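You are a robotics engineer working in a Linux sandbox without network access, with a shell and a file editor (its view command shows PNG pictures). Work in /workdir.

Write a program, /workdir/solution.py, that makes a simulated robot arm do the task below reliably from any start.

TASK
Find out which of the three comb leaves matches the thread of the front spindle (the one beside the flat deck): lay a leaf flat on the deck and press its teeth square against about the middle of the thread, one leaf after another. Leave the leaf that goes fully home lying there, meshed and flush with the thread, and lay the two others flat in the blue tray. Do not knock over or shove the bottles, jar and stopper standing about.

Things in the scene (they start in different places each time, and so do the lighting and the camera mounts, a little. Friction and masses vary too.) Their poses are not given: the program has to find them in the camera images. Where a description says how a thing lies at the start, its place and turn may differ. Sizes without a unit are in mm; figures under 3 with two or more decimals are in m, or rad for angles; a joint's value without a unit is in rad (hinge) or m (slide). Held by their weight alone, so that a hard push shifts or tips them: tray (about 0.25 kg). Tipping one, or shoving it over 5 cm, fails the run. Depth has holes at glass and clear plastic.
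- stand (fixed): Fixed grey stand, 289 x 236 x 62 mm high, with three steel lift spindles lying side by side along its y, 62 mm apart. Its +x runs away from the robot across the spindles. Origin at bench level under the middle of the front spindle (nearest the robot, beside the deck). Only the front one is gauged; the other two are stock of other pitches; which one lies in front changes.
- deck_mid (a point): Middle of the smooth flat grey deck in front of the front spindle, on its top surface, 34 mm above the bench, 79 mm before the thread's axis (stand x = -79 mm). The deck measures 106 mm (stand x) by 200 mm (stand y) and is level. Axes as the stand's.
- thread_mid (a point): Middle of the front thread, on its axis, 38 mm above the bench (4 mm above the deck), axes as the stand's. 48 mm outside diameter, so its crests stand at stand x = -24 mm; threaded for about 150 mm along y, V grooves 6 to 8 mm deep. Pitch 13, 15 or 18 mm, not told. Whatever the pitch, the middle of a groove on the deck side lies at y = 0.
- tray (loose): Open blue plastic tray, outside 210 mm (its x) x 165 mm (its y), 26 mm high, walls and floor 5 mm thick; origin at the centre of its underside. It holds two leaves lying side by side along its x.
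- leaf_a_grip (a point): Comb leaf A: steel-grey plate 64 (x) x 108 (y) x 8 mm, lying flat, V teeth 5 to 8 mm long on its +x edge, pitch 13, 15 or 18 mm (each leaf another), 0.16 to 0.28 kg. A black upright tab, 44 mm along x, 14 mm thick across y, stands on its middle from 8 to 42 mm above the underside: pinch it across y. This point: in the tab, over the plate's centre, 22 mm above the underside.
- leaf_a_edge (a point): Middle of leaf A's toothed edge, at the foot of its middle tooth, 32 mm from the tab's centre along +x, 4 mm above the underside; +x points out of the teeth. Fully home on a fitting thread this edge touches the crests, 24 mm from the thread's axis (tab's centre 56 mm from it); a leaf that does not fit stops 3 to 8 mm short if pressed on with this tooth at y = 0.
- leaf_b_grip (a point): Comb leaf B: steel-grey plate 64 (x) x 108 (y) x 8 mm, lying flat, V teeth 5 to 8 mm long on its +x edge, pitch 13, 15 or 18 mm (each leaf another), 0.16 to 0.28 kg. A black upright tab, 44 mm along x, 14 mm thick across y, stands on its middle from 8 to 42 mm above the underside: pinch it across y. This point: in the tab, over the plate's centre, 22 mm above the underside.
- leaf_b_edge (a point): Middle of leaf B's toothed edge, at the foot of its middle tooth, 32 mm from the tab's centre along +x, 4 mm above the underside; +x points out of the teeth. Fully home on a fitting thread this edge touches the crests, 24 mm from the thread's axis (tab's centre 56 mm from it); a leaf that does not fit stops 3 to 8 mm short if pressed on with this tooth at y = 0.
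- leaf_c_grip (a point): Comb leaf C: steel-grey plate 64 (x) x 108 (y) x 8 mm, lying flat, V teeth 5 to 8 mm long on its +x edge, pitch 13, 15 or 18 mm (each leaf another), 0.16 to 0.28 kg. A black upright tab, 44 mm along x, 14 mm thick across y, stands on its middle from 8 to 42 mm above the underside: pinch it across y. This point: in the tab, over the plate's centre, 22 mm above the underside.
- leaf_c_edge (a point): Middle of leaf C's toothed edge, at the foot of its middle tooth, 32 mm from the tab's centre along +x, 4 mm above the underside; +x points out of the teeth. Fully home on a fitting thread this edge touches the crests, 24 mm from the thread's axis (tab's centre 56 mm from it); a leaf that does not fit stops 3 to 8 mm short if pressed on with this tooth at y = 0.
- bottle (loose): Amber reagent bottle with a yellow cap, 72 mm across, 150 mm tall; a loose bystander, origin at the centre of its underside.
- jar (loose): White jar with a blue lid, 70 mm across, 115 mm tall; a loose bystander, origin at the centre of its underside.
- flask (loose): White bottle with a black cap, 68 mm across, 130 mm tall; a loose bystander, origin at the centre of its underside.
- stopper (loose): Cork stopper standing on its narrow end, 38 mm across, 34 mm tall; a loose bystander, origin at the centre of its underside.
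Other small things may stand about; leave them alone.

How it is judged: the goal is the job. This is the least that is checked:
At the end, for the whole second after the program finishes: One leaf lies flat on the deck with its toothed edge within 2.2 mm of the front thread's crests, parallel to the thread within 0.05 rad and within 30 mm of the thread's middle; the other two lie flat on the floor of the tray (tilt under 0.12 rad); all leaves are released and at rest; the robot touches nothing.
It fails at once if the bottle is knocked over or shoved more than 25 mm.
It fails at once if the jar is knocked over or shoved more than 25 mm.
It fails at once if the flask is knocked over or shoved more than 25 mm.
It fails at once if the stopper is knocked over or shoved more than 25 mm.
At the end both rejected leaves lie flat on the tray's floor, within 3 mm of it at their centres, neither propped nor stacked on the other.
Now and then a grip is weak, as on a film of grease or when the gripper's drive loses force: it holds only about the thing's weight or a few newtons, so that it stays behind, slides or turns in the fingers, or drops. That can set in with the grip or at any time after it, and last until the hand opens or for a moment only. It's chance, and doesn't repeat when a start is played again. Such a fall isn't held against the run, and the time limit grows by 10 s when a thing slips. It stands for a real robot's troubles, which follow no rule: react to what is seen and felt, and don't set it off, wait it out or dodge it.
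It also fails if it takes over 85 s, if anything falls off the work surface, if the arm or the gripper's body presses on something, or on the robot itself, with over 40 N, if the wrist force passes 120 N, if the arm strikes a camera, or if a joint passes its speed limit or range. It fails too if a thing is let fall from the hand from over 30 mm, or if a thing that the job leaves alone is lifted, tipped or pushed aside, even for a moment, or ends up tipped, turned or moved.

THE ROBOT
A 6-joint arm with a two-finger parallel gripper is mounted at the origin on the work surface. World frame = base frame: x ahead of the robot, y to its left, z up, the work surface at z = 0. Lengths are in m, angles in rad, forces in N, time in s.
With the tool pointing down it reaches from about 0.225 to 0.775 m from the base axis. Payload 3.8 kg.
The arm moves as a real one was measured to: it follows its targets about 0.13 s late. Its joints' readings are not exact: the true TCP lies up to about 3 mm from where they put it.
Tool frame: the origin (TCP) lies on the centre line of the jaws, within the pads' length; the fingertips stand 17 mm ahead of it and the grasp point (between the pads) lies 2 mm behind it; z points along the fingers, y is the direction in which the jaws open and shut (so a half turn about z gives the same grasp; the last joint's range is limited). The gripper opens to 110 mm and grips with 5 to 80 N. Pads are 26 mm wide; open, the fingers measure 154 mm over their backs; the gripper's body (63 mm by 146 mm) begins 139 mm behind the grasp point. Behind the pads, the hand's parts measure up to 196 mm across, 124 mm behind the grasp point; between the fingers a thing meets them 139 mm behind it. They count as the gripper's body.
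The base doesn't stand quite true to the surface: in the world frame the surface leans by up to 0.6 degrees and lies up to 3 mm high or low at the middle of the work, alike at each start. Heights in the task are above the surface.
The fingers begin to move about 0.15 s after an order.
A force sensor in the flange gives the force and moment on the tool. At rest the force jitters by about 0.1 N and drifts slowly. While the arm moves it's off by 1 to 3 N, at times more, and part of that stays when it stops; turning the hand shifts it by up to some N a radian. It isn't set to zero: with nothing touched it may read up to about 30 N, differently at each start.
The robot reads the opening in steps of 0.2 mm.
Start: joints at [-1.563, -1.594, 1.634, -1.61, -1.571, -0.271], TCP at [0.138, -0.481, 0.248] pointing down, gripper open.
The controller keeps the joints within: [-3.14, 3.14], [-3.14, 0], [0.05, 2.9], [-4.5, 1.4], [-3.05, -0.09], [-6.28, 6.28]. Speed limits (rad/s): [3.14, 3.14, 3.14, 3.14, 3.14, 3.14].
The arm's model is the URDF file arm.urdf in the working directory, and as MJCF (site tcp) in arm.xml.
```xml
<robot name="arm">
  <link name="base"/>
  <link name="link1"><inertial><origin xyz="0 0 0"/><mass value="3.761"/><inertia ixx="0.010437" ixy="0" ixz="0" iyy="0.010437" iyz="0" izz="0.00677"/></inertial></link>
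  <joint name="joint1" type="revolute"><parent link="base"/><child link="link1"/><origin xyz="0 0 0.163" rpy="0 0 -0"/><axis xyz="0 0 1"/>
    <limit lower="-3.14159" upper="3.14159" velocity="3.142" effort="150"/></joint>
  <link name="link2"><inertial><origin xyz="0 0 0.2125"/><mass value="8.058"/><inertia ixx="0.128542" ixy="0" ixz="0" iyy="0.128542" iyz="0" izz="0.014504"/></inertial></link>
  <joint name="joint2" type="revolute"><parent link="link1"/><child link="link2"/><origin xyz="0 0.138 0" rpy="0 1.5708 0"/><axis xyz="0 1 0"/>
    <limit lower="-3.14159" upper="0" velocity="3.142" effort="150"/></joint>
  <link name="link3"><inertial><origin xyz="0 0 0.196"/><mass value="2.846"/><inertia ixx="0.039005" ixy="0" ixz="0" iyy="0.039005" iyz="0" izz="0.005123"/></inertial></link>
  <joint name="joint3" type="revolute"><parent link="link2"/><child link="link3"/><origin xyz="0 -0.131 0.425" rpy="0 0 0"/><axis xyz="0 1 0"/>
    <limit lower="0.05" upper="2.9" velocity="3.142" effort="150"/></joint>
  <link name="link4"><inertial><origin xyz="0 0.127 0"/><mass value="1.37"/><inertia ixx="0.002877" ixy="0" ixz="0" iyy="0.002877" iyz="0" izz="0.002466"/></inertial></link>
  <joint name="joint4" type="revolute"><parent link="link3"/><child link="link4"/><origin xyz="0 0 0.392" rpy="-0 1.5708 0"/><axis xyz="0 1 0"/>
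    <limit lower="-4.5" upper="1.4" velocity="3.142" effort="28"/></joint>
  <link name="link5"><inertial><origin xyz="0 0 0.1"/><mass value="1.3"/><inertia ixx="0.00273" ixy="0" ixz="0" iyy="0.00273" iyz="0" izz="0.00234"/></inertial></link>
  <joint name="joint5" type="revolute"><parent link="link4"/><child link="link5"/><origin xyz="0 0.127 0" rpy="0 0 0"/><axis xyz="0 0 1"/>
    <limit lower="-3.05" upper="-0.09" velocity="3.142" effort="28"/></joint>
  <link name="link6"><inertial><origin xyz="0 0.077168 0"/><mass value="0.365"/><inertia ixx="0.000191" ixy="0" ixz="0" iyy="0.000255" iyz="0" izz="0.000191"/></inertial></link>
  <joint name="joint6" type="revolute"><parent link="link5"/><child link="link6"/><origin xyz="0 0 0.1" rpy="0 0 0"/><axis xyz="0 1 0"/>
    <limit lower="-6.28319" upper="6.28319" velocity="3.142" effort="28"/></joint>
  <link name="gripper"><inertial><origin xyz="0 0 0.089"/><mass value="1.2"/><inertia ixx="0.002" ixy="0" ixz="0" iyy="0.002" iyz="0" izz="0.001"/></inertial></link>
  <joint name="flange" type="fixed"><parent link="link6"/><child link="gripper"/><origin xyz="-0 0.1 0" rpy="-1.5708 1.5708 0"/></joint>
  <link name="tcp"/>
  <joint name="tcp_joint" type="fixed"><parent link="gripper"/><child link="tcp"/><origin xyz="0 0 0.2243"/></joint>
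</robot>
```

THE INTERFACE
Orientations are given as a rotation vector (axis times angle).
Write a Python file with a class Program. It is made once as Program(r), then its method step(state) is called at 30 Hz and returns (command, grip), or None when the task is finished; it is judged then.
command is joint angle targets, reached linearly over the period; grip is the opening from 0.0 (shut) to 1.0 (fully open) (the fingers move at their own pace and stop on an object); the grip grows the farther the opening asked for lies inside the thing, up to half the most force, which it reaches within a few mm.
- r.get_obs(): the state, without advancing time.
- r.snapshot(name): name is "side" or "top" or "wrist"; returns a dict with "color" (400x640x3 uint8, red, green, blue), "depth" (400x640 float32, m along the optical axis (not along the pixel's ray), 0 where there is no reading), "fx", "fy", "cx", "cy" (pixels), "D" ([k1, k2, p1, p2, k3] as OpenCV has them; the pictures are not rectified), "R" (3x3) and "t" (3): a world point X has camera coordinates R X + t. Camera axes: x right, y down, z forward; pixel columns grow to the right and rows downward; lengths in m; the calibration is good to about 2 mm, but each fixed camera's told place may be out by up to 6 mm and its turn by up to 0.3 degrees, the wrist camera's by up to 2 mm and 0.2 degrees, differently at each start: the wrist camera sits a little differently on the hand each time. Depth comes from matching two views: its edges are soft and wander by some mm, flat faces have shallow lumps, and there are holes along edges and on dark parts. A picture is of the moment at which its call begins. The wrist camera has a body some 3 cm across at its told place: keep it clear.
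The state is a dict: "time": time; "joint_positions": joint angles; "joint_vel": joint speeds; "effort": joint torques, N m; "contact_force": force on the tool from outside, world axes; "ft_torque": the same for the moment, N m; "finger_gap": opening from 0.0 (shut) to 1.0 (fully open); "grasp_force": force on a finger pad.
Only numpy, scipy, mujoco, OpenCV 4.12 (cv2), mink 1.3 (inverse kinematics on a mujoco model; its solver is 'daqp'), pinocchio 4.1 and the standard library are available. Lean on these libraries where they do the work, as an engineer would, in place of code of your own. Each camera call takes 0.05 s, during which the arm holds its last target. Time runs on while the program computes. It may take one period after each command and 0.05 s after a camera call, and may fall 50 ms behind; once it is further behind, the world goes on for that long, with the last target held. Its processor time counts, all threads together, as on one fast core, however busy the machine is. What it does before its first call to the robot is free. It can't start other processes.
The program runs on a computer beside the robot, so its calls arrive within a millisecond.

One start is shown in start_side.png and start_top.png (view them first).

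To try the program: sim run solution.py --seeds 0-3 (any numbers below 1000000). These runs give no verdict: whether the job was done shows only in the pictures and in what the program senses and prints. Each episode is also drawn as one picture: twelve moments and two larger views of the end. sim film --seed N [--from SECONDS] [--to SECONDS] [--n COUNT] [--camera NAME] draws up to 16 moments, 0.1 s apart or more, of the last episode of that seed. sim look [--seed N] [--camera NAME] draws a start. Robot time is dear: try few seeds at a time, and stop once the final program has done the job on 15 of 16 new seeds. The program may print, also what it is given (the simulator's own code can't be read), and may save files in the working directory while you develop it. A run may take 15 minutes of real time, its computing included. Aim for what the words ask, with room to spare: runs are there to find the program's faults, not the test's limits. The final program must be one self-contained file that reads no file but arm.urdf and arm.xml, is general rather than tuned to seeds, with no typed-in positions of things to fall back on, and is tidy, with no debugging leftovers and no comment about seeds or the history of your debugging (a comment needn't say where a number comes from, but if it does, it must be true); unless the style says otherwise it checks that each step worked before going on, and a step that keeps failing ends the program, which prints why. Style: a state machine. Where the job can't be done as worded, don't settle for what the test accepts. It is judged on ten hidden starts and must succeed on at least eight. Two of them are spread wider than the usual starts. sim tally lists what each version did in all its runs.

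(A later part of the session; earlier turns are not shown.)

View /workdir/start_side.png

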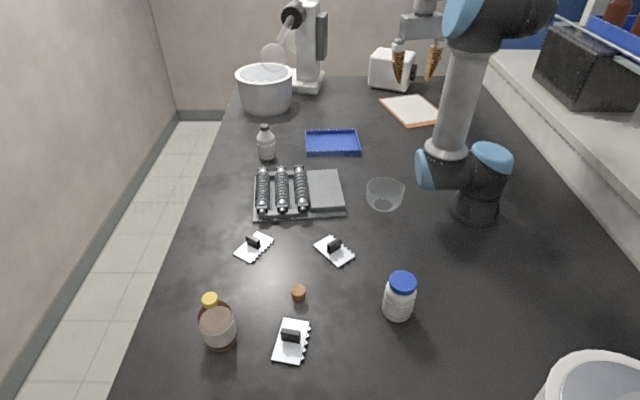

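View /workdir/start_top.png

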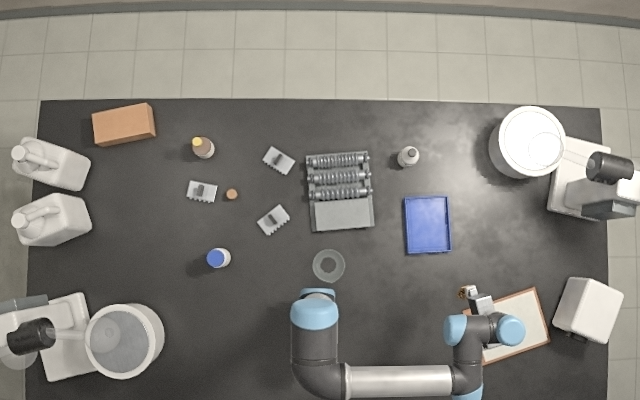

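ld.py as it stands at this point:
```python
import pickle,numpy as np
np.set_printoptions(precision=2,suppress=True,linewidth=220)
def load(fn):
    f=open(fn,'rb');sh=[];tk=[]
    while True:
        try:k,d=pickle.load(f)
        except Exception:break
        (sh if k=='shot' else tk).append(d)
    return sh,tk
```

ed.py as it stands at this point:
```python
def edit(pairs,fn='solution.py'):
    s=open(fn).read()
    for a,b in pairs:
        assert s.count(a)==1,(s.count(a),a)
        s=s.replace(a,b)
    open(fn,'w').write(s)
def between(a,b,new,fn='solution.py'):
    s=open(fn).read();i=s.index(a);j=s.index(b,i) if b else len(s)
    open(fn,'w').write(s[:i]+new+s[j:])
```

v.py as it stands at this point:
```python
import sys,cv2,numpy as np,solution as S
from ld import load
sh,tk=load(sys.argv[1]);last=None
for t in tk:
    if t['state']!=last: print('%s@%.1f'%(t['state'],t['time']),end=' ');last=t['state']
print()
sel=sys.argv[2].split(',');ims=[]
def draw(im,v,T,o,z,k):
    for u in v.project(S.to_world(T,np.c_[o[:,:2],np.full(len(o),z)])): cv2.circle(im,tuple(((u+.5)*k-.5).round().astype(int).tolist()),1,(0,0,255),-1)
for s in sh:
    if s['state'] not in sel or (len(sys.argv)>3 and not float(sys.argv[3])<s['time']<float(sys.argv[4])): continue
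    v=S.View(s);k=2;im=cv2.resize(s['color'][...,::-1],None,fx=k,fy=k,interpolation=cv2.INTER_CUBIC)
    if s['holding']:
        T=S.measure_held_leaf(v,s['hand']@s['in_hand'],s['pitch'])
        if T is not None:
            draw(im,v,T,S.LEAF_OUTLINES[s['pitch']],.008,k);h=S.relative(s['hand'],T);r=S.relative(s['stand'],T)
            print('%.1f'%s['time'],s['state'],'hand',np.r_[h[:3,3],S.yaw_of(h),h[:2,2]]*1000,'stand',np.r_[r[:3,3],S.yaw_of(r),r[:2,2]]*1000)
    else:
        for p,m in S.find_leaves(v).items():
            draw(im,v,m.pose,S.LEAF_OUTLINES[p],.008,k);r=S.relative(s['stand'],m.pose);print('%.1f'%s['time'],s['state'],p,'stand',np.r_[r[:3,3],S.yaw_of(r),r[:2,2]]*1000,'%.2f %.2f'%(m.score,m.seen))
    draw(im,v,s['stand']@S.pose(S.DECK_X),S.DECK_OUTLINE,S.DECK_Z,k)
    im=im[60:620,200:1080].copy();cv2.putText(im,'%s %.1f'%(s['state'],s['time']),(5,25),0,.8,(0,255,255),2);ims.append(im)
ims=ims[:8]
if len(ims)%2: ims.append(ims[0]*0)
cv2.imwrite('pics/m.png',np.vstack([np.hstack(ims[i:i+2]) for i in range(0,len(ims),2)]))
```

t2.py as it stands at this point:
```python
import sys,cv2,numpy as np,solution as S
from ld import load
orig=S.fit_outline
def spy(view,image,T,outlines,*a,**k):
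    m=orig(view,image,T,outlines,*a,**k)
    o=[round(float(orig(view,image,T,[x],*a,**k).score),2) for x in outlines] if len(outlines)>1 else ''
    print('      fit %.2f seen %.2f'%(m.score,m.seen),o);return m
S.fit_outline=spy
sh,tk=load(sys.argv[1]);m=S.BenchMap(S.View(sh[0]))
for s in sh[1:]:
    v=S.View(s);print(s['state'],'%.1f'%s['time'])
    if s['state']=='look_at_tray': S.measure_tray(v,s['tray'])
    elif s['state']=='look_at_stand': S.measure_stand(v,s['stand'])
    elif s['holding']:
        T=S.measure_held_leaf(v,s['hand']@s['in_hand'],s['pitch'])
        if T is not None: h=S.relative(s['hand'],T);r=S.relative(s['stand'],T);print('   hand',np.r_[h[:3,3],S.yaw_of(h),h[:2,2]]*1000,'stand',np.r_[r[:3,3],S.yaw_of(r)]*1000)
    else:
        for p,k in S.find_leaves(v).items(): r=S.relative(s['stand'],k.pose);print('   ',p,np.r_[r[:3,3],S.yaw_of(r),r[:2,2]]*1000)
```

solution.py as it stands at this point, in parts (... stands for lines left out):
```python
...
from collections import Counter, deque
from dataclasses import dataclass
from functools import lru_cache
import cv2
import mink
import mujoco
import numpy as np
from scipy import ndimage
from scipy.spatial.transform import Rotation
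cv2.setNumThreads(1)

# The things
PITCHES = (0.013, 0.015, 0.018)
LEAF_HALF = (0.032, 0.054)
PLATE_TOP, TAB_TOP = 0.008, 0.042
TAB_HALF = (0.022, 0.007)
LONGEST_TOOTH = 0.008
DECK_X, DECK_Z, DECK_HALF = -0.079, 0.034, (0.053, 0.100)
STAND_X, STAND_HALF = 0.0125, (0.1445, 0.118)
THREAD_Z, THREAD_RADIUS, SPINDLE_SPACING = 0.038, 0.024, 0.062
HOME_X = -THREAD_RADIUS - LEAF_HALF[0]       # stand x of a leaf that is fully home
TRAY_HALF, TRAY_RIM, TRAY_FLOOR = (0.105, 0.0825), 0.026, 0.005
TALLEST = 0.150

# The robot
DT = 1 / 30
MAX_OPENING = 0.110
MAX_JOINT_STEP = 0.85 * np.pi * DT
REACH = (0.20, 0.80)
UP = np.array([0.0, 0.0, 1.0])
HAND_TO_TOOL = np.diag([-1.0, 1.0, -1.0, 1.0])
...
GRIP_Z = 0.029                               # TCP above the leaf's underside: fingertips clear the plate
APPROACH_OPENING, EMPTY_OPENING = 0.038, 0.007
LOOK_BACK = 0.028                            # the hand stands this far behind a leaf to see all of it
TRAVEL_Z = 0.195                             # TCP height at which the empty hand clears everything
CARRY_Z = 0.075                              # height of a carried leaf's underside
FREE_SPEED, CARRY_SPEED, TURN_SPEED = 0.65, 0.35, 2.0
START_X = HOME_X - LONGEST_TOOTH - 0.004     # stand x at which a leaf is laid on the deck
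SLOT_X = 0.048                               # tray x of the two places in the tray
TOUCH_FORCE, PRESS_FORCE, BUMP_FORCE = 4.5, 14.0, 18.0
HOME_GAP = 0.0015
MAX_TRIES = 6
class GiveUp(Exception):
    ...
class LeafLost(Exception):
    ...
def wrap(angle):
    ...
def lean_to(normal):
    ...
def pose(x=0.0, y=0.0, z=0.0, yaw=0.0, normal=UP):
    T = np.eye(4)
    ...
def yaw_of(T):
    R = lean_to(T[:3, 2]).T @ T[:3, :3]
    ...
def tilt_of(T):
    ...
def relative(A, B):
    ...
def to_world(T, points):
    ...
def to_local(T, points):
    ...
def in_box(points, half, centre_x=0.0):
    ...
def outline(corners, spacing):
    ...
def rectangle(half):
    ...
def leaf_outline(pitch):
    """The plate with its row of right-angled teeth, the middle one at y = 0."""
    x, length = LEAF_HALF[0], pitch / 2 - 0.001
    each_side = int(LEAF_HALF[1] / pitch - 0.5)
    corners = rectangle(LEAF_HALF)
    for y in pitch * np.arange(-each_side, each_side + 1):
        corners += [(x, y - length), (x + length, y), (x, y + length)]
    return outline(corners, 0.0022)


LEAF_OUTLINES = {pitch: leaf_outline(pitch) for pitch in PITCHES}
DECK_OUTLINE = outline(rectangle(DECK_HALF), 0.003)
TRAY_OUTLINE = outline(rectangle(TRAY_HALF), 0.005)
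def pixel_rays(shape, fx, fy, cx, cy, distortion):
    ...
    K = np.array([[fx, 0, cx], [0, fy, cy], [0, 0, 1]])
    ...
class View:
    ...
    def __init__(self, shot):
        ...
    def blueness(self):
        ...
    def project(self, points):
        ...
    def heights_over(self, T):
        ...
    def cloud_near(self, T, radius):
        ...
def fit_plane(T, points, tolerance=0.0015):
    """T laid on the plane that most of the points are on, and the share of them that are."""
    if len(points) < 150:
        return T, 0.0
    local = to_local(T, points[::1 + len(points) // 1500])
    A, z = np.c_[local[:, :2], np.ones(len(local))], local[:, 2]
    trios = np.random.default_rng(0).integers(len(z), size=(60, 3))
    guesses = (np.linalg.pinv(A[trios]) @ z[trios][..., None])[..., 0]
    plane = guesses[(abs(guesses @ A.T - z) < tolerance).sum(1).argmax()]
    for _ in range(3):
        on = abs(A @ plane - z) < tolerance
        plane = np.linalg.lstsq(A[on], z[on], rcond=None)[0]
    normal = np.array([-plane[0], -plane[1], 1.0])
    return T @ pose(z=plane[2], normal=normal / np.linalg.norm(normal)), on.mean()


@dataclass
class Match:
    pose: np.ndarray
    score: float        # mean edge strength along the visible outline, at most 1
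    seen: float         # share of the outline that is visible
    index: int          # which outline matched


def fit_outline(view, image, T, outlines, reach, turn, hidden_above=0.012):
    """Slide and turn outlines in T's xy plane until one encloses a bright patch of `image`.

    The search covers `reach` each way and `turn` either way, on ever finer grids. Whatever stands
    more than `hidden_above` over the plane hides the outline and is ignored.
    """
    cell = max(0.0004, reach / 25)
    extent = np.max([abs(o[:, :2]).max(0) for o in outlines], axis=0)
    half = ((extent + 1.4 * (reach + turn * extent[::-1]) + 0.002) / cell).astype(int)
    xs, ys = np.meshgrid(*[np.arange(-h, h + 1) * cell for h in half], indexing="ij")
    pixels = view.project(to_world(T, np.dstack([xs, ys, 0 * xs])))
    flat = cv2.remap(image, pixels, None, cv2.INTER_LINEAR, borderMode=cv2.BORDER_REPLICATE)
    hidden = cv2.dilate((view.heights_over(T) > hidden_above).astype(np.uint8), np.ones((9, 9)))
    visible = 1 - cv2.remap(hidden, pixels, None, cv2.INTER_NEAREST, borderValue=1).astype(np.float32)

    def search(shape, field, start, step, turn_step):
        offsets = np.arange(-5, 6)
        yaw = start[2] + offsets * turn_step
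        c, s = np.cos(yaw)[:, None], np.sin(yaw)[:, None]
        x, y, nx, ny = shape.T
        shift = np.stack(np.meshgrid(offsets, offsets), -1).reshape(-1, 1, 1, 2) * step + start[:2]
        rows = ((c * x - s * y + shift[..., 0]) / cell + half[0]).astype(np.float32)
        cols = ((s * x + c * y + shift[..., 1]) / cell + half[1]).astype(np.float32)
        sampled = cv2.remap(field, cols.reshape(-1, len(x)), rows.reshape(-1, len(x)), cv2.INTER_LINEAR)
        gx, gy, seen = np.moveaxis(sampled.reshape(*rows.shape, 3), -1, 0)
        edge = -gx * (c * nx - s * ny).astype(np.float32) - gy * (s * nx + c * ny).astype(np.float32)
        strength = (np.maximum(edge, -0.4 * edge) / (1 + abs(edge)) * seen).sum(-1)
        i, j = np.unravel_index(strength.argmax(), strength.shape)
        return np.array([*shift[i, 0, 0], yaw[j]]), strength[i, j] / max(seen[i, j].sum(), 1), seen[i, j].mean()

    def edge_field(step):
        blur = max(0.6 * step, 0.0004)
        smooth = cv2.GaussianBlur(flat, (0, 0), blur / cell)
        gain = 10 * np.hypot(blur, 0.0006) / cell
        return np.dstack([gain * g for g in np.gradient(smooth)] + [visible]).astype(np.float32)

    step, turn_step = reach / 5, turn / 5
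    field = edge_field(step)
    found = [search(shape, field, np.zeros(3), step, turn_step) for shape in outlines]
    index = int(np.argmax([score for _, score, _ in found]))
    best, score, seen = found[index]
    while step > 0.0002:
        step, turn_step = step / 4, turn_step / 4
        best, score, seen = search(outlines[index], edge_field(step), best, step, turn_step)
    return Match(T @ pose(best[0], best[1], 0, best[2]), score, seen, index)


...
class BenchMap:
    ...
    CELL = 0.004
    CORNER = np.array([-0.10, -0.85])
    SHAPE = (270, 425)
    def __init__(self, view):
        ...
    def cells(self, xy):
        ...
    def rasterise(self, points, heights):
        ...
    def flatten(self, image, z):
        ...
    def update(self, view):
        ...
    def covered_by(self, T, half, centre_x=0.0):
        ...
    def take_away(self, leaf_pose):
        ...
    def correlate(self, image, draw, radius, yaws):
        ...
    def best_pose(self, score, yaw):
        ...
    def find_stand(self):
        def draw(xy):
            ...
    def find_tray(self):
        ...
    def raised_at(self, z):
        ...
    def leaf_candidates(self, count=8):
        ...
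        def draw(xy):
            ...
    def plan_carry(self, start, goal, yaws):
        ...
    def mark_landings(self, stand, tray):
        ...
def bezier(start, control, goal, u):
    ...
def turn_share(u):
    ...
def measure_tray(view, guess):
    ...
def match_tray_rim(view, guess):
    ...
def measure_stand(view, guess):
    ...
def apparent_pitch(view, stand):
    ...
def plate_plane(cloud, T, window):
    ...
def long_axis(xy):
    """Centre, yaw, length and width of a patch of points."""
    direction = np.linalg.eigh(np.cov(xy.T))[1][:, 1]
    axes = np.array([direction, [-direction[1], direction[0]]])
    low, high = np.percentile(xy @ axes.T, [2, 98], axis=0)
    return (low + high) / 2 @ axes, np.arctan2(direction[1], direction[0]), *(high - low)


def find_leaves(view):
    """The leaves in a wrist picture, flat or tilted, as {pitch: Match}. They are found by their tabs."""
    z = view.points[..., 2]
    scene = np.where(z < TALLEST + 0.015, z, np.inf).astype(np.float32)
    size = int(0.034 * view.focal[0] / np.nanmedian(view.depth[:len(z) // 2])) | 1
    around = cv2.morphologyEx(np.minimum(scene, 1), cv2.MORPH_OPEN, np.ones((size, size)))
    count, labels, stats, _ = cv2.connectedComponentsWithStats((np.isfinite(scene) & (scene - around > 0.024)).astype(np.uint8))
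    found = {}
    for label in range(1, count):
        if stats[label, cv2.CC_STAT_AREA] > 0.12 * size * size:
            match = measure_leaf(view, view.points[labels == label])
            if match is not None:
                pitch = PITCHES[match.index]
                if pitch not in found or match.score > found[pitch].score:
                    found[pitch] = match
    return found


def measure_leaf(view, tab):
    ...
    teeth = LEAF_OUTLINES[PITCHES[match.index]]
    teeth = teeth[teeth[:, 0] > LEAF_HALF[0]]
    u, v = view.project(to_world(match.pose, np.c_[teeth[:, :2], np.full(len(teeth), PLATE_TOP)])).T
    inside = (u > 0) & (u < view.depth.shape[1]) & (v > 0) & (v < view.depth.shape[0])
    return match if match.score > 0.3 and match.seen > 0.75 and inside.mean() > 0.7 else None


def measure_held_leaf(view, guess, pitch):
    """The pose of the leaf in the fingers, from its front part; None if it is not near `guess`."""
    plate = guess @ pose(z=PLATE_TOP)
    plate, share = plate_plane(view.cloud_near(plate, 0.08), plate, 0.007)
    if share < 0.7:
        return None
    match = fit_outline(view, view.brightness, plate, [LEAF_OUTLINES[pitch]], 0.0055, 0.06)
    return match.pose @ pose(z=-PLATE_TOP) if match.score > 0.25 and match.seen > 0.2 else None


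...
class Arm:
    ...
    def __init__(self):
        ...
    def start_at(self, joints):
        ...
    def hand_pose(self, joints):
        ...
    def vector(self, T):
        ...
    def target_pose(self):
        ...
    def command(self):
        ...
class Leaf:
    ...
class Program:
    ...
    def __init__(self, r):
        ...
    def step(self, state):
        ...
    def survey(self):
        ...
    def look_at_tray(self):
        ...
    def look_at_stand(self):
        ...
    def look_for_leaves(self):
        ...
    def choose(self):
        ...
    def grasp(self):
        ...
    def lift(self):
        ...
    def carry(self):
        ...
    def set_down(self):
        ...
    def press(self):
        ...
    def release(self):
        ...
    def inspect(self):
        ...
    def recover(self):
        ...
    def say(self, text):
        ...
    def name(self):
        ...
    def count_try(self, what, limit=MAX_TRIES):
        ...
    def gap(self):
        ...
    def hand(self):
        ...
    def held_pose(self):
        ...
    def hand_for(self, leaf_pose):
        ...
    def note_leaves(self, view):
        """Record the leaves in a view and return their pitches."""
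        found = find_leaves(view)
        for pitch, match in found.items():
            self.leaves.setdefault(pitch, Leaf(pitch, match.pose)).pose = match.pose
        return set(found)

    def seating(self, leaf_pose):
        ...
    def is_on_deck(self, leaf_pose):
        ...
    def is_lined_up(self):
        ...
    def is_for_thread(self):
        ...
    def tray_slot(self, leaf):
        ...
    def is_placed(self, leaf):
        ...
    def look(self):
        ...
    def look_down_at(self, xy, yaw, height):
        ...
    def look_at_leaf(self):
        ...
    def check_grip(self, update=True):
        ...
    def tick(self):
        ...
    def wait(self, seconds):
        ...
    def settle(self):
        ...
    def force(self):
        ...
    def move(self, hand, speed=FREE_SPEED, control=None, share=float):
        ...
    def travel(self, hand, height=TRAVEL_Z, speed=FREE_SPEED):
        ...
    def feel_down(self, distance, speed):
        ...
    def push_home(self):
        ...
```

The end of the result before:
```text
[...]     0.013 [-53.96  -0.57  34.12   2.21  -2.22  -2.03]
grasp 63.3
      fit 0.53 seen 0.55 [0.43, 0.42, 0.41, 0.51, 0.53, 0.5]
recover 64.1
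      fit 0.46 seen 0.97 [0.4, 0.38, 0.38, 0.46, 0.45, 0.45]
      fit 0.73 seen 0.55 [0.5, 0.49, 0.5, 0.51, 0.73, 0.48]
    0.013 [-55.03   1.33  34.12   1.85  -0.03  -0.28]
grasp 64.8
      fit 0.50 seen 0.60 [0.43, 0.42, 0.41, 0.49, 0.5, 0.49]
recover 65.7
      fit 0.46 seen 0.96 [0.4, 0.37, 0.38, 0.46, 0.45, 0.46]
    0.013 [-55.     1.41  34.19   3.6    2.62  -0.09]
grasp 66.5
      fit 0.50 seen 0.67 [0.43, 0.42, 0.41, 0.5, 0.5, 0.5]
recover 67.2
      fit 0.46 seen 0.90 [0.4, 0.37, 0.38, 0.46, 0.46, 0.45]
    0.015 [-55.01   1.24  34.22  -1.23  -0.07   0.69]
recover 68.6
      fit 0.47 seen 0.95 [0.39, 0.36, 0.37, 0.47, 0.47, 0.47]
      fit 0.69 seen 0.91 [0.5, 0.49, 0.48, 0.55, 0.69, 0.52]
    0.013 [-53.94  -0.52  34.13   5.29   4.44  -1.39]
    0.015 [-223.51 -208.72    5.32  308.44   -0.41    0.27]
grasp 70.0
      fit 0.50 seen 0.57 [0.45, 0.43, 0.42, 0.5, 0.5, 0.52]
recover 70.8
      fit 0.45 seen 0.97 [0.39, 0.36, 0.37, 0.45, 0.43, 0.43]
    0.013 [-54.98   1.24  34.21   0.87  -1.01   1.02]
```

```bash
cd /workdir; cat > t3.py <<'E'
import sys,cv2,numpy as np,solution as S
from ld import load
sh,tk=load(sys.argv[1]);rows=[]
for s in sh:
  if any(abs(s['time']-float(t))<.06 for t in sys.argv[2:]):
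    v=S.View(s);T=s['stand']@S.pose(-.056,0,.042);res=.00025
    a,b=np.meshgrid(np.arange(.06,-.045,-res),np.arange(.075,-.075,-res),indexing='ij')
    uv=v.project(S.to_world(T,np.dstack([a,b,0*a])))
    im=cv2.remap(s['color'][...,::-1],uv,None,cv2.INTER_CUBIC);im2=im.copy()
    h=cv2.remap(np.nan_to_num(v.heights_over(T),nan=-1),uv,None,0);h=cv2.applyColorMap(np.clip((h+.012)/.036*255,0,255).astype(np.uint8),cv2.COLORMAP_TURBO)
    for x,y,_,_ in S.LEAF_OUTLINES[s['pitch']]:
        for i in (im2,h): cv2.circle(i,(int(round((.075-y)/res)),int(round((.06-x)/res))),1,(0,0,255),-1)
    rows.append(np.hstack([im,im2,h]))
cv2.imwrite('pics/m.png',np.vstack(rows))
E
python3 t3.py data/r_1275895875.pkl 58.1 59.7 60.5 61.9
```

View /workdir/pics/m.png

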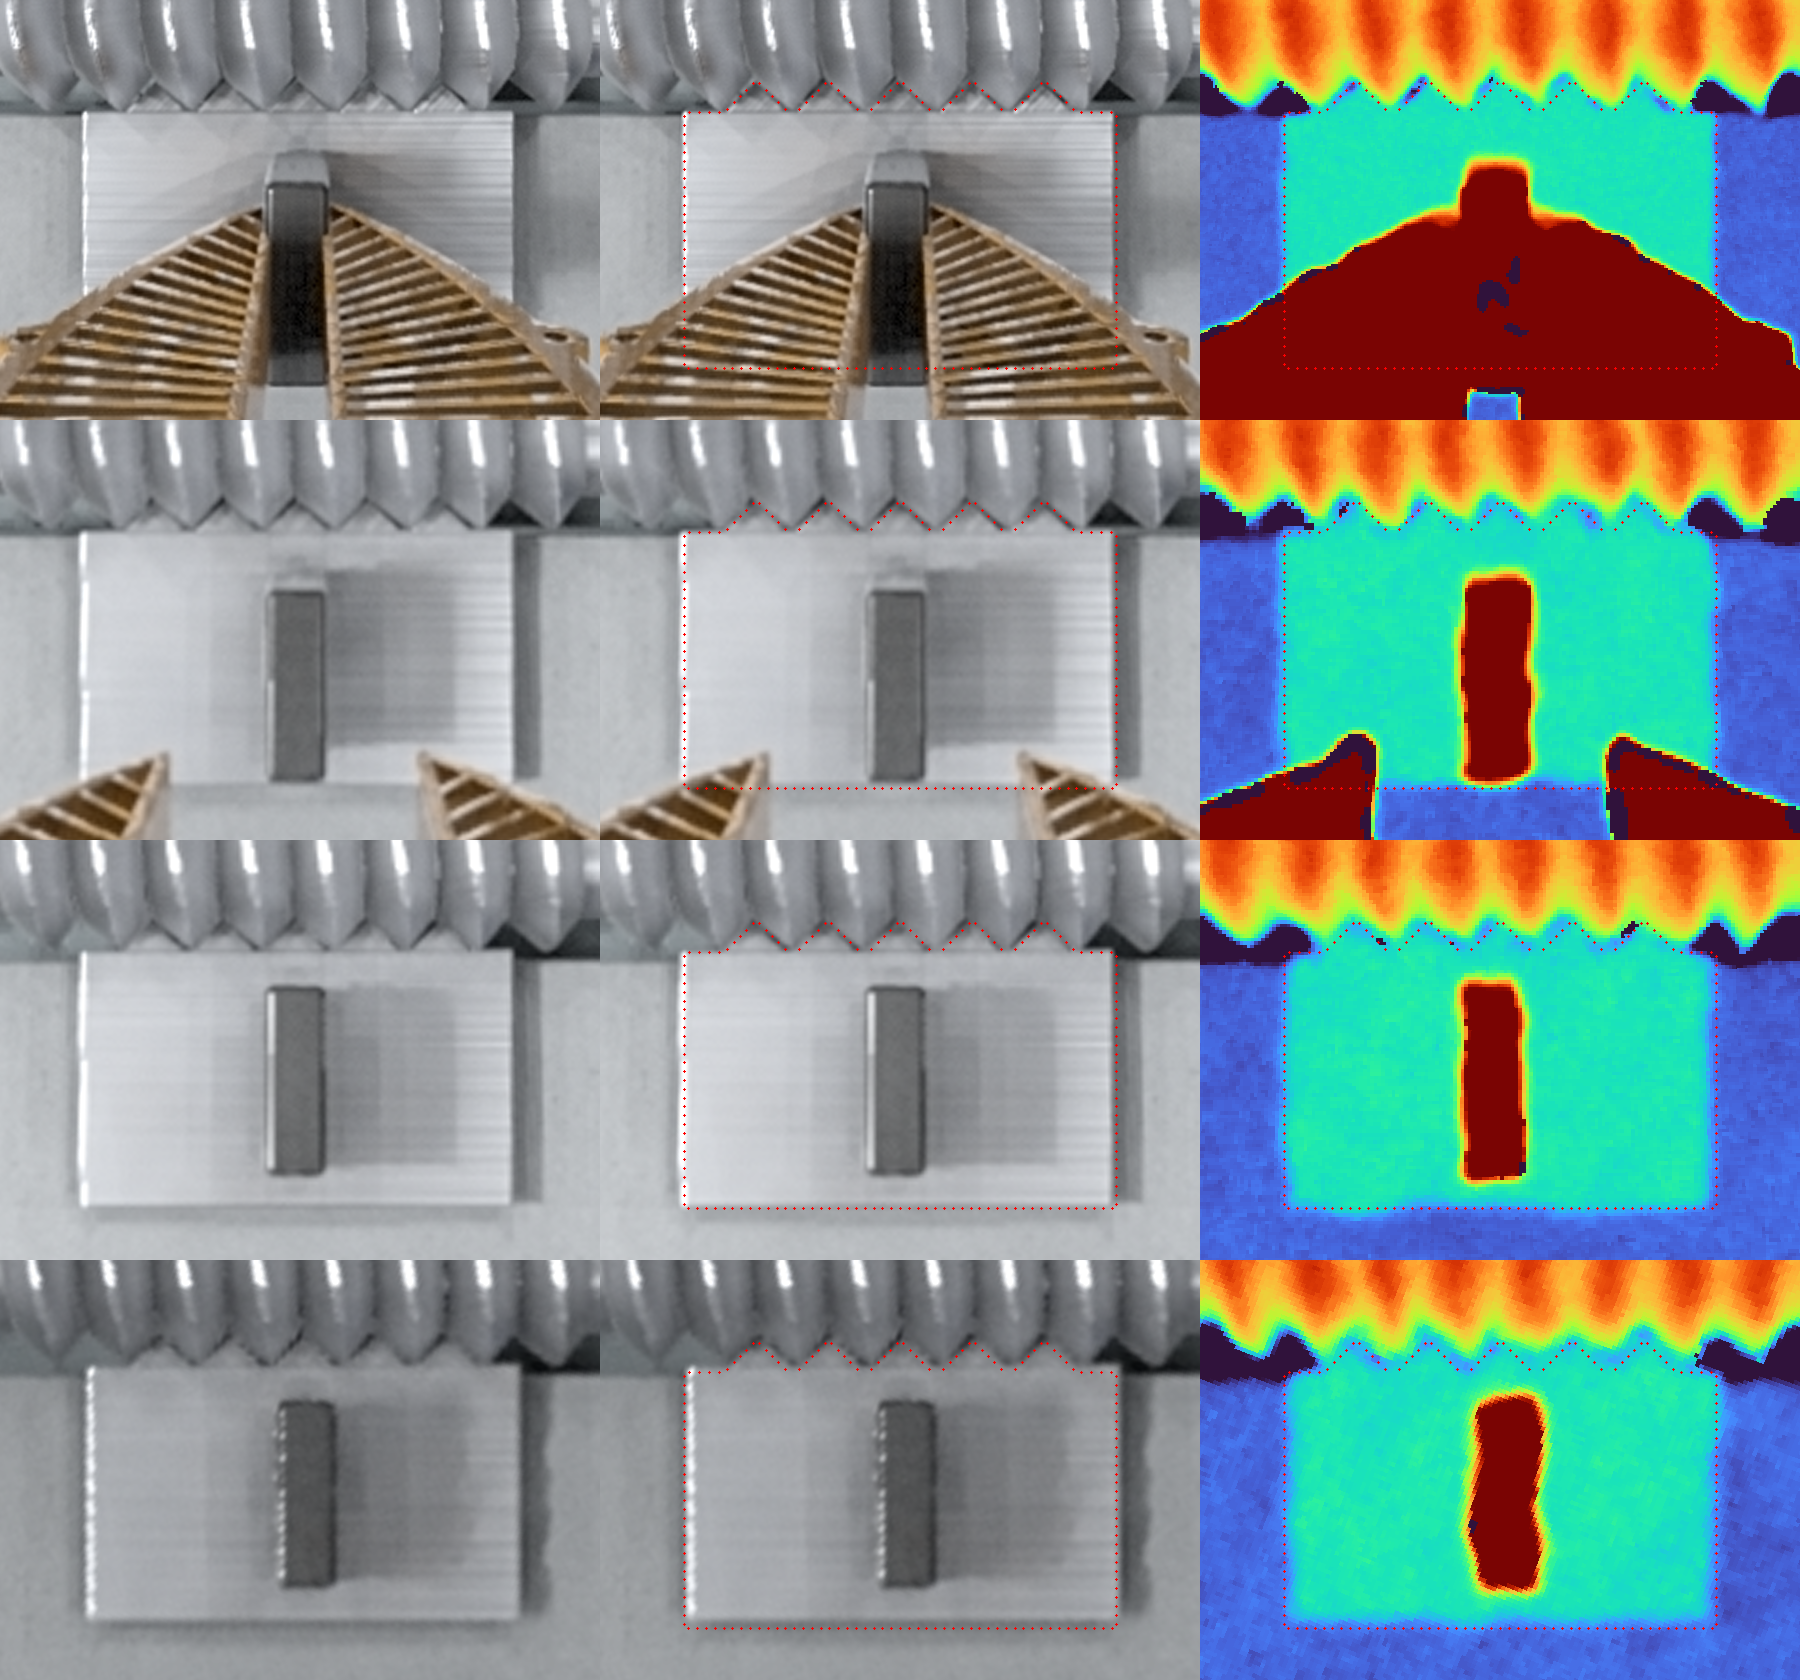

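```bash
cd /workdir; cat > e2.py <<'E'
from ed import *
edit([
("LONGEST_TOOTH = 0.008\n","LONGEST_TOOTH = 0.008\nEDGE_ROUNDING = 0.0004                       # a leaf's bright top ends this far inside its edge\n"),
("    return outline(corners, 0.0022)\n","    shape = outline(corners, 0.0022)\n    shape[:, :2] -= EDGE_ROUNDING * shape[:, 2:]\n    return shape\n"),
("    index: int          # which outline matched\n","    index: int          # which outline matched\n    margin: float       # its lead over the next best\n"),
("reach, turn, hidden_above=0.012):","reach, turn, hidden_above=0.012, favour=0.0):"),
("    more than `hidden_above` over the plane hides the outline and is ignored.\n","    more than `hidden_above` over the plane hides the outline and is ignored. `favour` is each\n    outline's head start.\n"),
("    index = int(np.argmax([score for _, score, _ in found]))\n","    ranking = np.array([score for _, score, _ in found]) + favour\n    index = int(ranking.argmax())\n    margin = ranking[index] - np.delete(ranking, index).max(initial=0)\n"),
("score, seen, index)","score, seen, index, margin)"),
("        found = find_leaves(view)\n        for pitch, match in found.items():\n            self.leaves.setdefault(pitch, Leaf(pitch, match.pose)).pose = match.pose\n",
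 "        found = find_leaves(view, {pitch: leaf.pose for pitch, leaf in self.leaves.items()})\n        for pitch, seen in found.items():\n            self.leaves.setdefault(pitch, Leaf(pitch, seen)).pose = seen\n"),
("match = fit_outline(view, view.brightness, plate, [LEAF_OUTLINES[pitch]], 0.0055, 0.06)","match = fit_outline(view, plate_image(view, plate), plate, [LEAF_OUTLINES[pitch]], 0.0055, 0.06)"),
])
between("def find_leaves(view):","def measure_held_leaf(",'''def plate_image(view, plate):
    """Brightness, darkened where the surface lies below the plate: a grey deck may be just as bright."""
    below = np.clip(np.nan_to_num(view.heights_over(plate), nan=-1) / PLATE_TOP, -1, 0)
    return view.brightness + 0.2 * below


def find_plates(view):
    """Poses on top of the plates in a wrist picture, flat or tilted, found by their tabs; x is either way."""
    z = view.points[..., 2]
    scene = np.where(z < TALLEST + 0.015, z, 1).astype(np.float32)
    size = int(0.034 * view.focal[0] / np.nanmedian(view.depth[:len(z) // 2])) | 1
    around = cv2.morphologyEx(scene, cv2.MORPH_OPEN, np.ones((size, size)))
    count, labels, stats, _ = cv2.connectedComponentsWithStats(((scene < 1) & (scene - around > 0.024)).astype(np.uint8))
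    plates = [plate_under(view, view.points[labels == label]) for label in range(1, count)
              if stats[label, cv2.CC_STAT_AREA] > 0.12 * size * size]
    return [plate for plate in plates if plate is not None]


def plate_under(view, tab):
    """The plate whose tab these points are, if there is one."""
    rise = TAB_TOP - PLATE_TOP
    centre, yaw, length, width = long_axis(tab[:, :2])
    if not (0.028 < length < 0.060 and width < 0.028):
        return None
    plate = pose(*centre, np.median(tab[:, 2]) - rise, yaw)
    cloud = view.cloud_near(plate, 0.08)
    for window in (0.028, 0.006):
        plate, share = plate_plane(cloud, plate, window)
        local = to_local(plate, cloud)
        top = local[(abs(local[:, 2] - rise) < 0.005) & in_box(local, (0.04, 0.03))]
        if share < 0.4 or len(top) < 60:
            return None
        centre, yaw, length, width = long_axis(top[:, :2])
        plate = plate @ pose(*centre, 0, yaw)
    return plate if share > 0.7 and 0.030 < length < 0.052 and width < 0.020 else None


def find_leaves(view, expected):
    """The leaves in a wrist picture as {pitch: pose}, told apart by their teeth.

    Teeth that are in the thread are hard to see, so a leaf `expected` at that place is favoured.
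    """
    kinds = [(pitch, sign) for pitch in PITCHES for sign in (1, -1)]
    shapes = [sign * LEAF_OUTLINES[pitch] for pitch, sign in kinds]
    found, margins = {}, {}
    for plate in find_plates(view):
        favour = np.zeros(len(kinds))
        for k, (pitch, sign) in enumerate(kinds):
            if pitch in expected and sign * plate[:3, 0] @ expected[pitch][:3, 0] > 0:
                favour[k] = 0.15 * np.exp(-np.linalg.norm(plate[:2, 3] - expected[pitch][:2, 3]) / 0.06)
        match = fit_outline(view, plate_image(view, plate), plate, shapes, 0.0045, 0.09, favour=favour)
        pitch, sign = kinds[match.index]
        if match.score > 0.3 and match.seen > 0.6 and match.margin > margins.get(pitch, 0.05):
            found[pitch] = match.pose @ pose(z=-PLATE_TOP, yaw=np.arccos(sign))
            margins[pitch] = match.margin
    return found


''')
E
python3 e2.py; sed -i 's/for p,k in S.find_leaves(v).items(): r=S.relative(s\[.stand.\],k.pose)/for p,k in S.find_leaves(v,{.018:s["stand"]@S.pose(-.056)} if s["time"]>58 else {}).items(): r=S.relative(s["stand"],k)/; s/\*a,\*\*k).score/*a).score/; s/%.2f.%(m.score,m.seen)/%.2f margin %.2f'"'"'%(m.score,m.seen,m.margin)/' t2.py; python3 t2.py data/r_1275895875.pkl | tail -n +8
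python3 - <<'E'
from ed import *
edit([("        _pk.dump(('shot', dict(d, name=n,","        d2 = dict(d, depth=(d['depth']*20000).astype(np.uint16))\n        if p.f.tell() < 62e6: _pk.dump(('shot', dict(d2, leaves={k: l.pose for k, l in p.leaves.items()}, name=n,")],'wrap.txt')
edit([("        (sh if","        if k=='shot' and d['depth'].dtype==np.uint16: d['depth']=(d['depth']/20000).astype(np.float32)\n        (sh if")],'ld.py')
edit([("for p,m in S.find_leaves(v).items():","for p,m in S.find_leaves(v,s['leaves']).items():"),("draw(im,v,m.pose,","draw(im,v,m,"),("S.relative(s['stand'],m.pose)","S.relative(s['stand'],m)"),(",'%.2f %.2f'%(m.score,m.seen))",")")],'v.py')
E
```

```text
      fit 0.58 seen 0.76 margin 0.58 
look_for_leaves 5.4
      fit 0.71 seen 0.94 margin 0.14 [0.57, 0.49, 0.55, 0.46, 0.71, 0.45]
      fit 0.72 seen 1.00 margin 0.11 [0.6, 0.51, 0.72, 0.5, 0.58, 0.47]
    0.018 [-136.4   447.04    0.65 3076.42    2.06   -1.21]
    0.015 [-212.44  254.51    0.54 3108.7    -3.37   -1.93]
look_for_leaves 6.5
      fit 0.73 seen 0.67 margin 0.17 [0.51, 0.57, 0.73, 0.57, 0.48, 0.57]
      fit 0.73 seen 1.00 margin 0.13 [0.57, 0.73, 0.54, 0.61, 0.52, 0.6]
    0.015 [-213.31  255.74   -0.2  3108.34    1.96   -6.12]
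    0.013 [-325.91  449.17    0.85  521.22   -1.97   -4.75]
grasp 9.4
      fit 0.76 seen 0.99 margin 0.13 [0.61, 0.76, 0.58, 0.63, 0.56, 0.62]
      fit 0.72 seen 0.78 margin 0.16 [0.55, 0.56, 0.72, 0.54, 0.51, 0.52]
      fit 0.75 seen 0.73 margin 0.19 [0.56, 0.55, 0.53, 0.55, 0.75, 0.53]
    0.013 [-322.45  447.61    0.92  519.57   -3.73   -5.31]
    0.015 [-209.75  254.29    0.44 3109.33   -1.     -5.21]
    0.018 [-133.47  447.02    1.07 3079.83    3.82   -1.44]
lift 12.2
      fit 0.80 seen 0.58 margin 0.80 
   hand [  1.39  -0.36 -28.94   3.     7.18   2.36] stand [-210.83  254.65   77.65 3114.61]
carry 16.1
      fit 0.67 seen 0.58 margin 0.66 
   hand [  0.92   0.18 -29.03  -0.75   4.82   3.11] stand [-68.15   0.26  77.47   4.5 ]
press 19.2
      fit 0.75 seen 0.58 margin 0.74 
   hand [  1.05   0.21 -28.83  -6.     5.97   0.1 ] stand [-60.87   0.12  34.24  -3.06]
lift 20.1
      fit 0.69 seen 0.58 margin 0.67 
   hand [  0.77   0.14 -28.9   -3.     7.35   0.24] stand [-66.4    0.    77.51   0.01]
carry 22.1
      fit 0.78 seen 0.58 margin 0.76 
   hand [  1.13   0.19 -28.91  -4.5    4.79   1.74] stand [-226.89 -206.44   77.38  296.1 ]
inspect 25.6
      fit 0.68 seen 0.79 margin 0.16 [0.5, 0.52, 0.49, 0.68, 0.48, 0.49]
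    0.015 [-225.77 -207.67    5.43  308.62   -1.36    1.73]
grasp 27.5
      fit 0.74 seen 0.81 margin 0.16 [0.57, 0.74, 0.56, 0.56, 0.54, 0.55]
    0.013 [-325.12  447.93    0.82  523.35    2.59   -0.82]
lift 30.2
      fit 0.79 seen 0.55 margin 0.77 
   hand [ -0.47  -0.07 -28.96   3.     7.02   0.47] stand [-325.75  447.84   77.88  516.22]
carry 34.0
      fit 0.68 seen 0.55 margin 0.66 
   hand [ -0.83   0.2  -28.9   -1.5    8.37   0.65] stand [-68.4    0.35  77.52  -8.27]
press 37.5
      fit 0.75 seen 0.55 margin 0.73 
   hand [ -0.85   0.2  -28.84  -4.5    2.13  -0.12] stand [-59.54   0.15  34.08  -3.  ]
lift 38.4
      fit 0.69 seen 0.55 margin 0.66 
   hand [ -1.     0.2  -28.92  -1.5    4.4    0.12] stand [-66.24   0.01  77.42   0.02]
carry 41.4
      fit 0.79 seen 0.55 margin 0.77 
   hand [ -0.74   0.2  -28.87  -3.     5.81  -0.34] stand [-318.6  -234.54   77.54  294.72]
inspect 44.8
      fit 0.69 seen 1.00 margin 0.11 [0.48, 0.57, 0.46, 0.69, 0.45, 0.55]
      fit 0.70 seen 0.80 margin 0.16 [0.53, 0.7, 0.51, 0.53, 0.49, 0.52]
    0.015 [-226.76 -207.7     5.45  305.65    2.47    2.81]
    0.013 [-317.68 -235.88    5.48  310.39   -1.9     2.21]
grasp 47.3
      fit 0.72 seen 0.79 margin 0.17 [0.54, 0.51, 0.5, 0.49, 0.72, 0.48]
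    0.018 [-132.46  447.32    0.56 3078.96   -2.62   -5.75]
lift 50.0
      fit 0.80 seen 0.59 margin 0.79 
   hand [  1.38  -0.22 -28.97  -2.25   8.1    2.28] stand [-133.07  447.46   77.64 3080.06]
carry 53.9
      fit 0.67 seen 0.58 margin 0.64 
   hand [  0.93   0.05 -28.99   1.5    4.04   2.68] stand [-68.37   0.41  77.49  -7.48]
press 58.1
      fit 0.58 seen 0.57 margin 0.56 
   hand [  0.4    0.19 -28.78  -0.     0.94   0.94] stand [-56.18   0.72  34.09   1.84]
inspect 59.7
      fit 0.54 seen 0.69 margin 0.16 [0.44, 0.52, 0.43, 0.51, 0.42, 0.54]
    0.018 [-56.02   1.    34.04  -0.47  -0.84  -0.02]
recover 60.5
      fit 0.52 seen 1.00 margin 0.18 [0.43, 0.49, 0.39, 0.47, 0.4, 0.52]
      fit 0.72 seen 0.56 margin 0.19 [0.52, 0.53, 0.51, 0.72, 0.51, 0.5]
    0.018 [-55.75   1.26  34.11  -3.97   3.15  -0.81]
recover 61.9
      fit 0.55 seen 0.98 margin 0.19 [0.44, 0.5, 0.4, 0.48, 0.41, 0.55]
    0.018 [-54.58  -0.54  34.12  -2.29  -2.22  -2.03]
grasp 63.3
      fit 0.54 seen 0.67 margin 0.15 [0.44, 0.51, 0.43, 0.5, 0.42, 0.54]
    0.018 [-56.05   1.13  34.06  -5.66   2.11   1.02]
recover 64.1
      fit 0.52 seen 0.99 margin 0.18 [0.43, 0.49, 0.4, 0.46, 0.41, 0.52]
      fit 0.72 seen 0.55 margin 0.19 [0.51, 0.52, 0.51, 0.72, 0.5, 0.5]
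    0.018 [-55.76   1.27  34.12  -2.65  -0.03  -0.28]
grasp 64.8
      fit 0.53 seen 0.70 margin 0.16 [0.44, 0.5, 0.43, 0.5, 0.42, 0.53]
    0.018 [-55.8    1.06  34.05  -2.82   3.29  -1.36]
recover 65.7
      fit 0.52 seen 0.98 margin 0.19 [0.42, 0.49, 0.39, 0.46, 0.41, 0.52]
    0.018 [-55.73   1.18  34.2    1.35   2.62  -0.09]
grasp 66.5
      fit 0.52 seen 0.69 margin 0.19 [0.44, 0.49, 0.43, 0.47, 0.42, 0.52]
    0.018 [-56.23   1.09  34.05   3.38   2.07  -0.19]
recover 67.2
      fit 0.51 seen 1.00 margin 0.17 [0.43, 0.49, 0.4, 0.46, 0.4, 0.51]
    0.018 [-55.74   1.21  34.22  -1.23  -0.07   0.69]
recover 68.6
      fit 0.53 seen 0.96 margin 0.16 [0.41, 0.49, 0.38, 0.48, 0.39, 0.53]
      fit 0.68 seen 0.91 margin 0.13 [0.51, 0.55, 0.5, 0.68, 0.48, 0.52]
    0.018 [-54.62  -0.68  34.13  -0.33   4.44  -1.39]
    0.015 [-223.46 -208.71    5.32  309.56   -0.41    0.27]
grasp 70.0
      fit 0.56 seen 0.65 margin 0.20 [0.46, 0.49, 0.45, 0.5, 0.44, 0.56]
    0.018 [-55.88   1.05  34.09  -3.64   1.94  -0.83]
recover 70.8
      fit 0.51 seen 1.00 margin 0.16 [0.42, 0.47, 0.38, 0.45, 0.4, 0.51]
    0.018 [-55.71   1.17  34.21  -1.38  -1.01   1.02]
```

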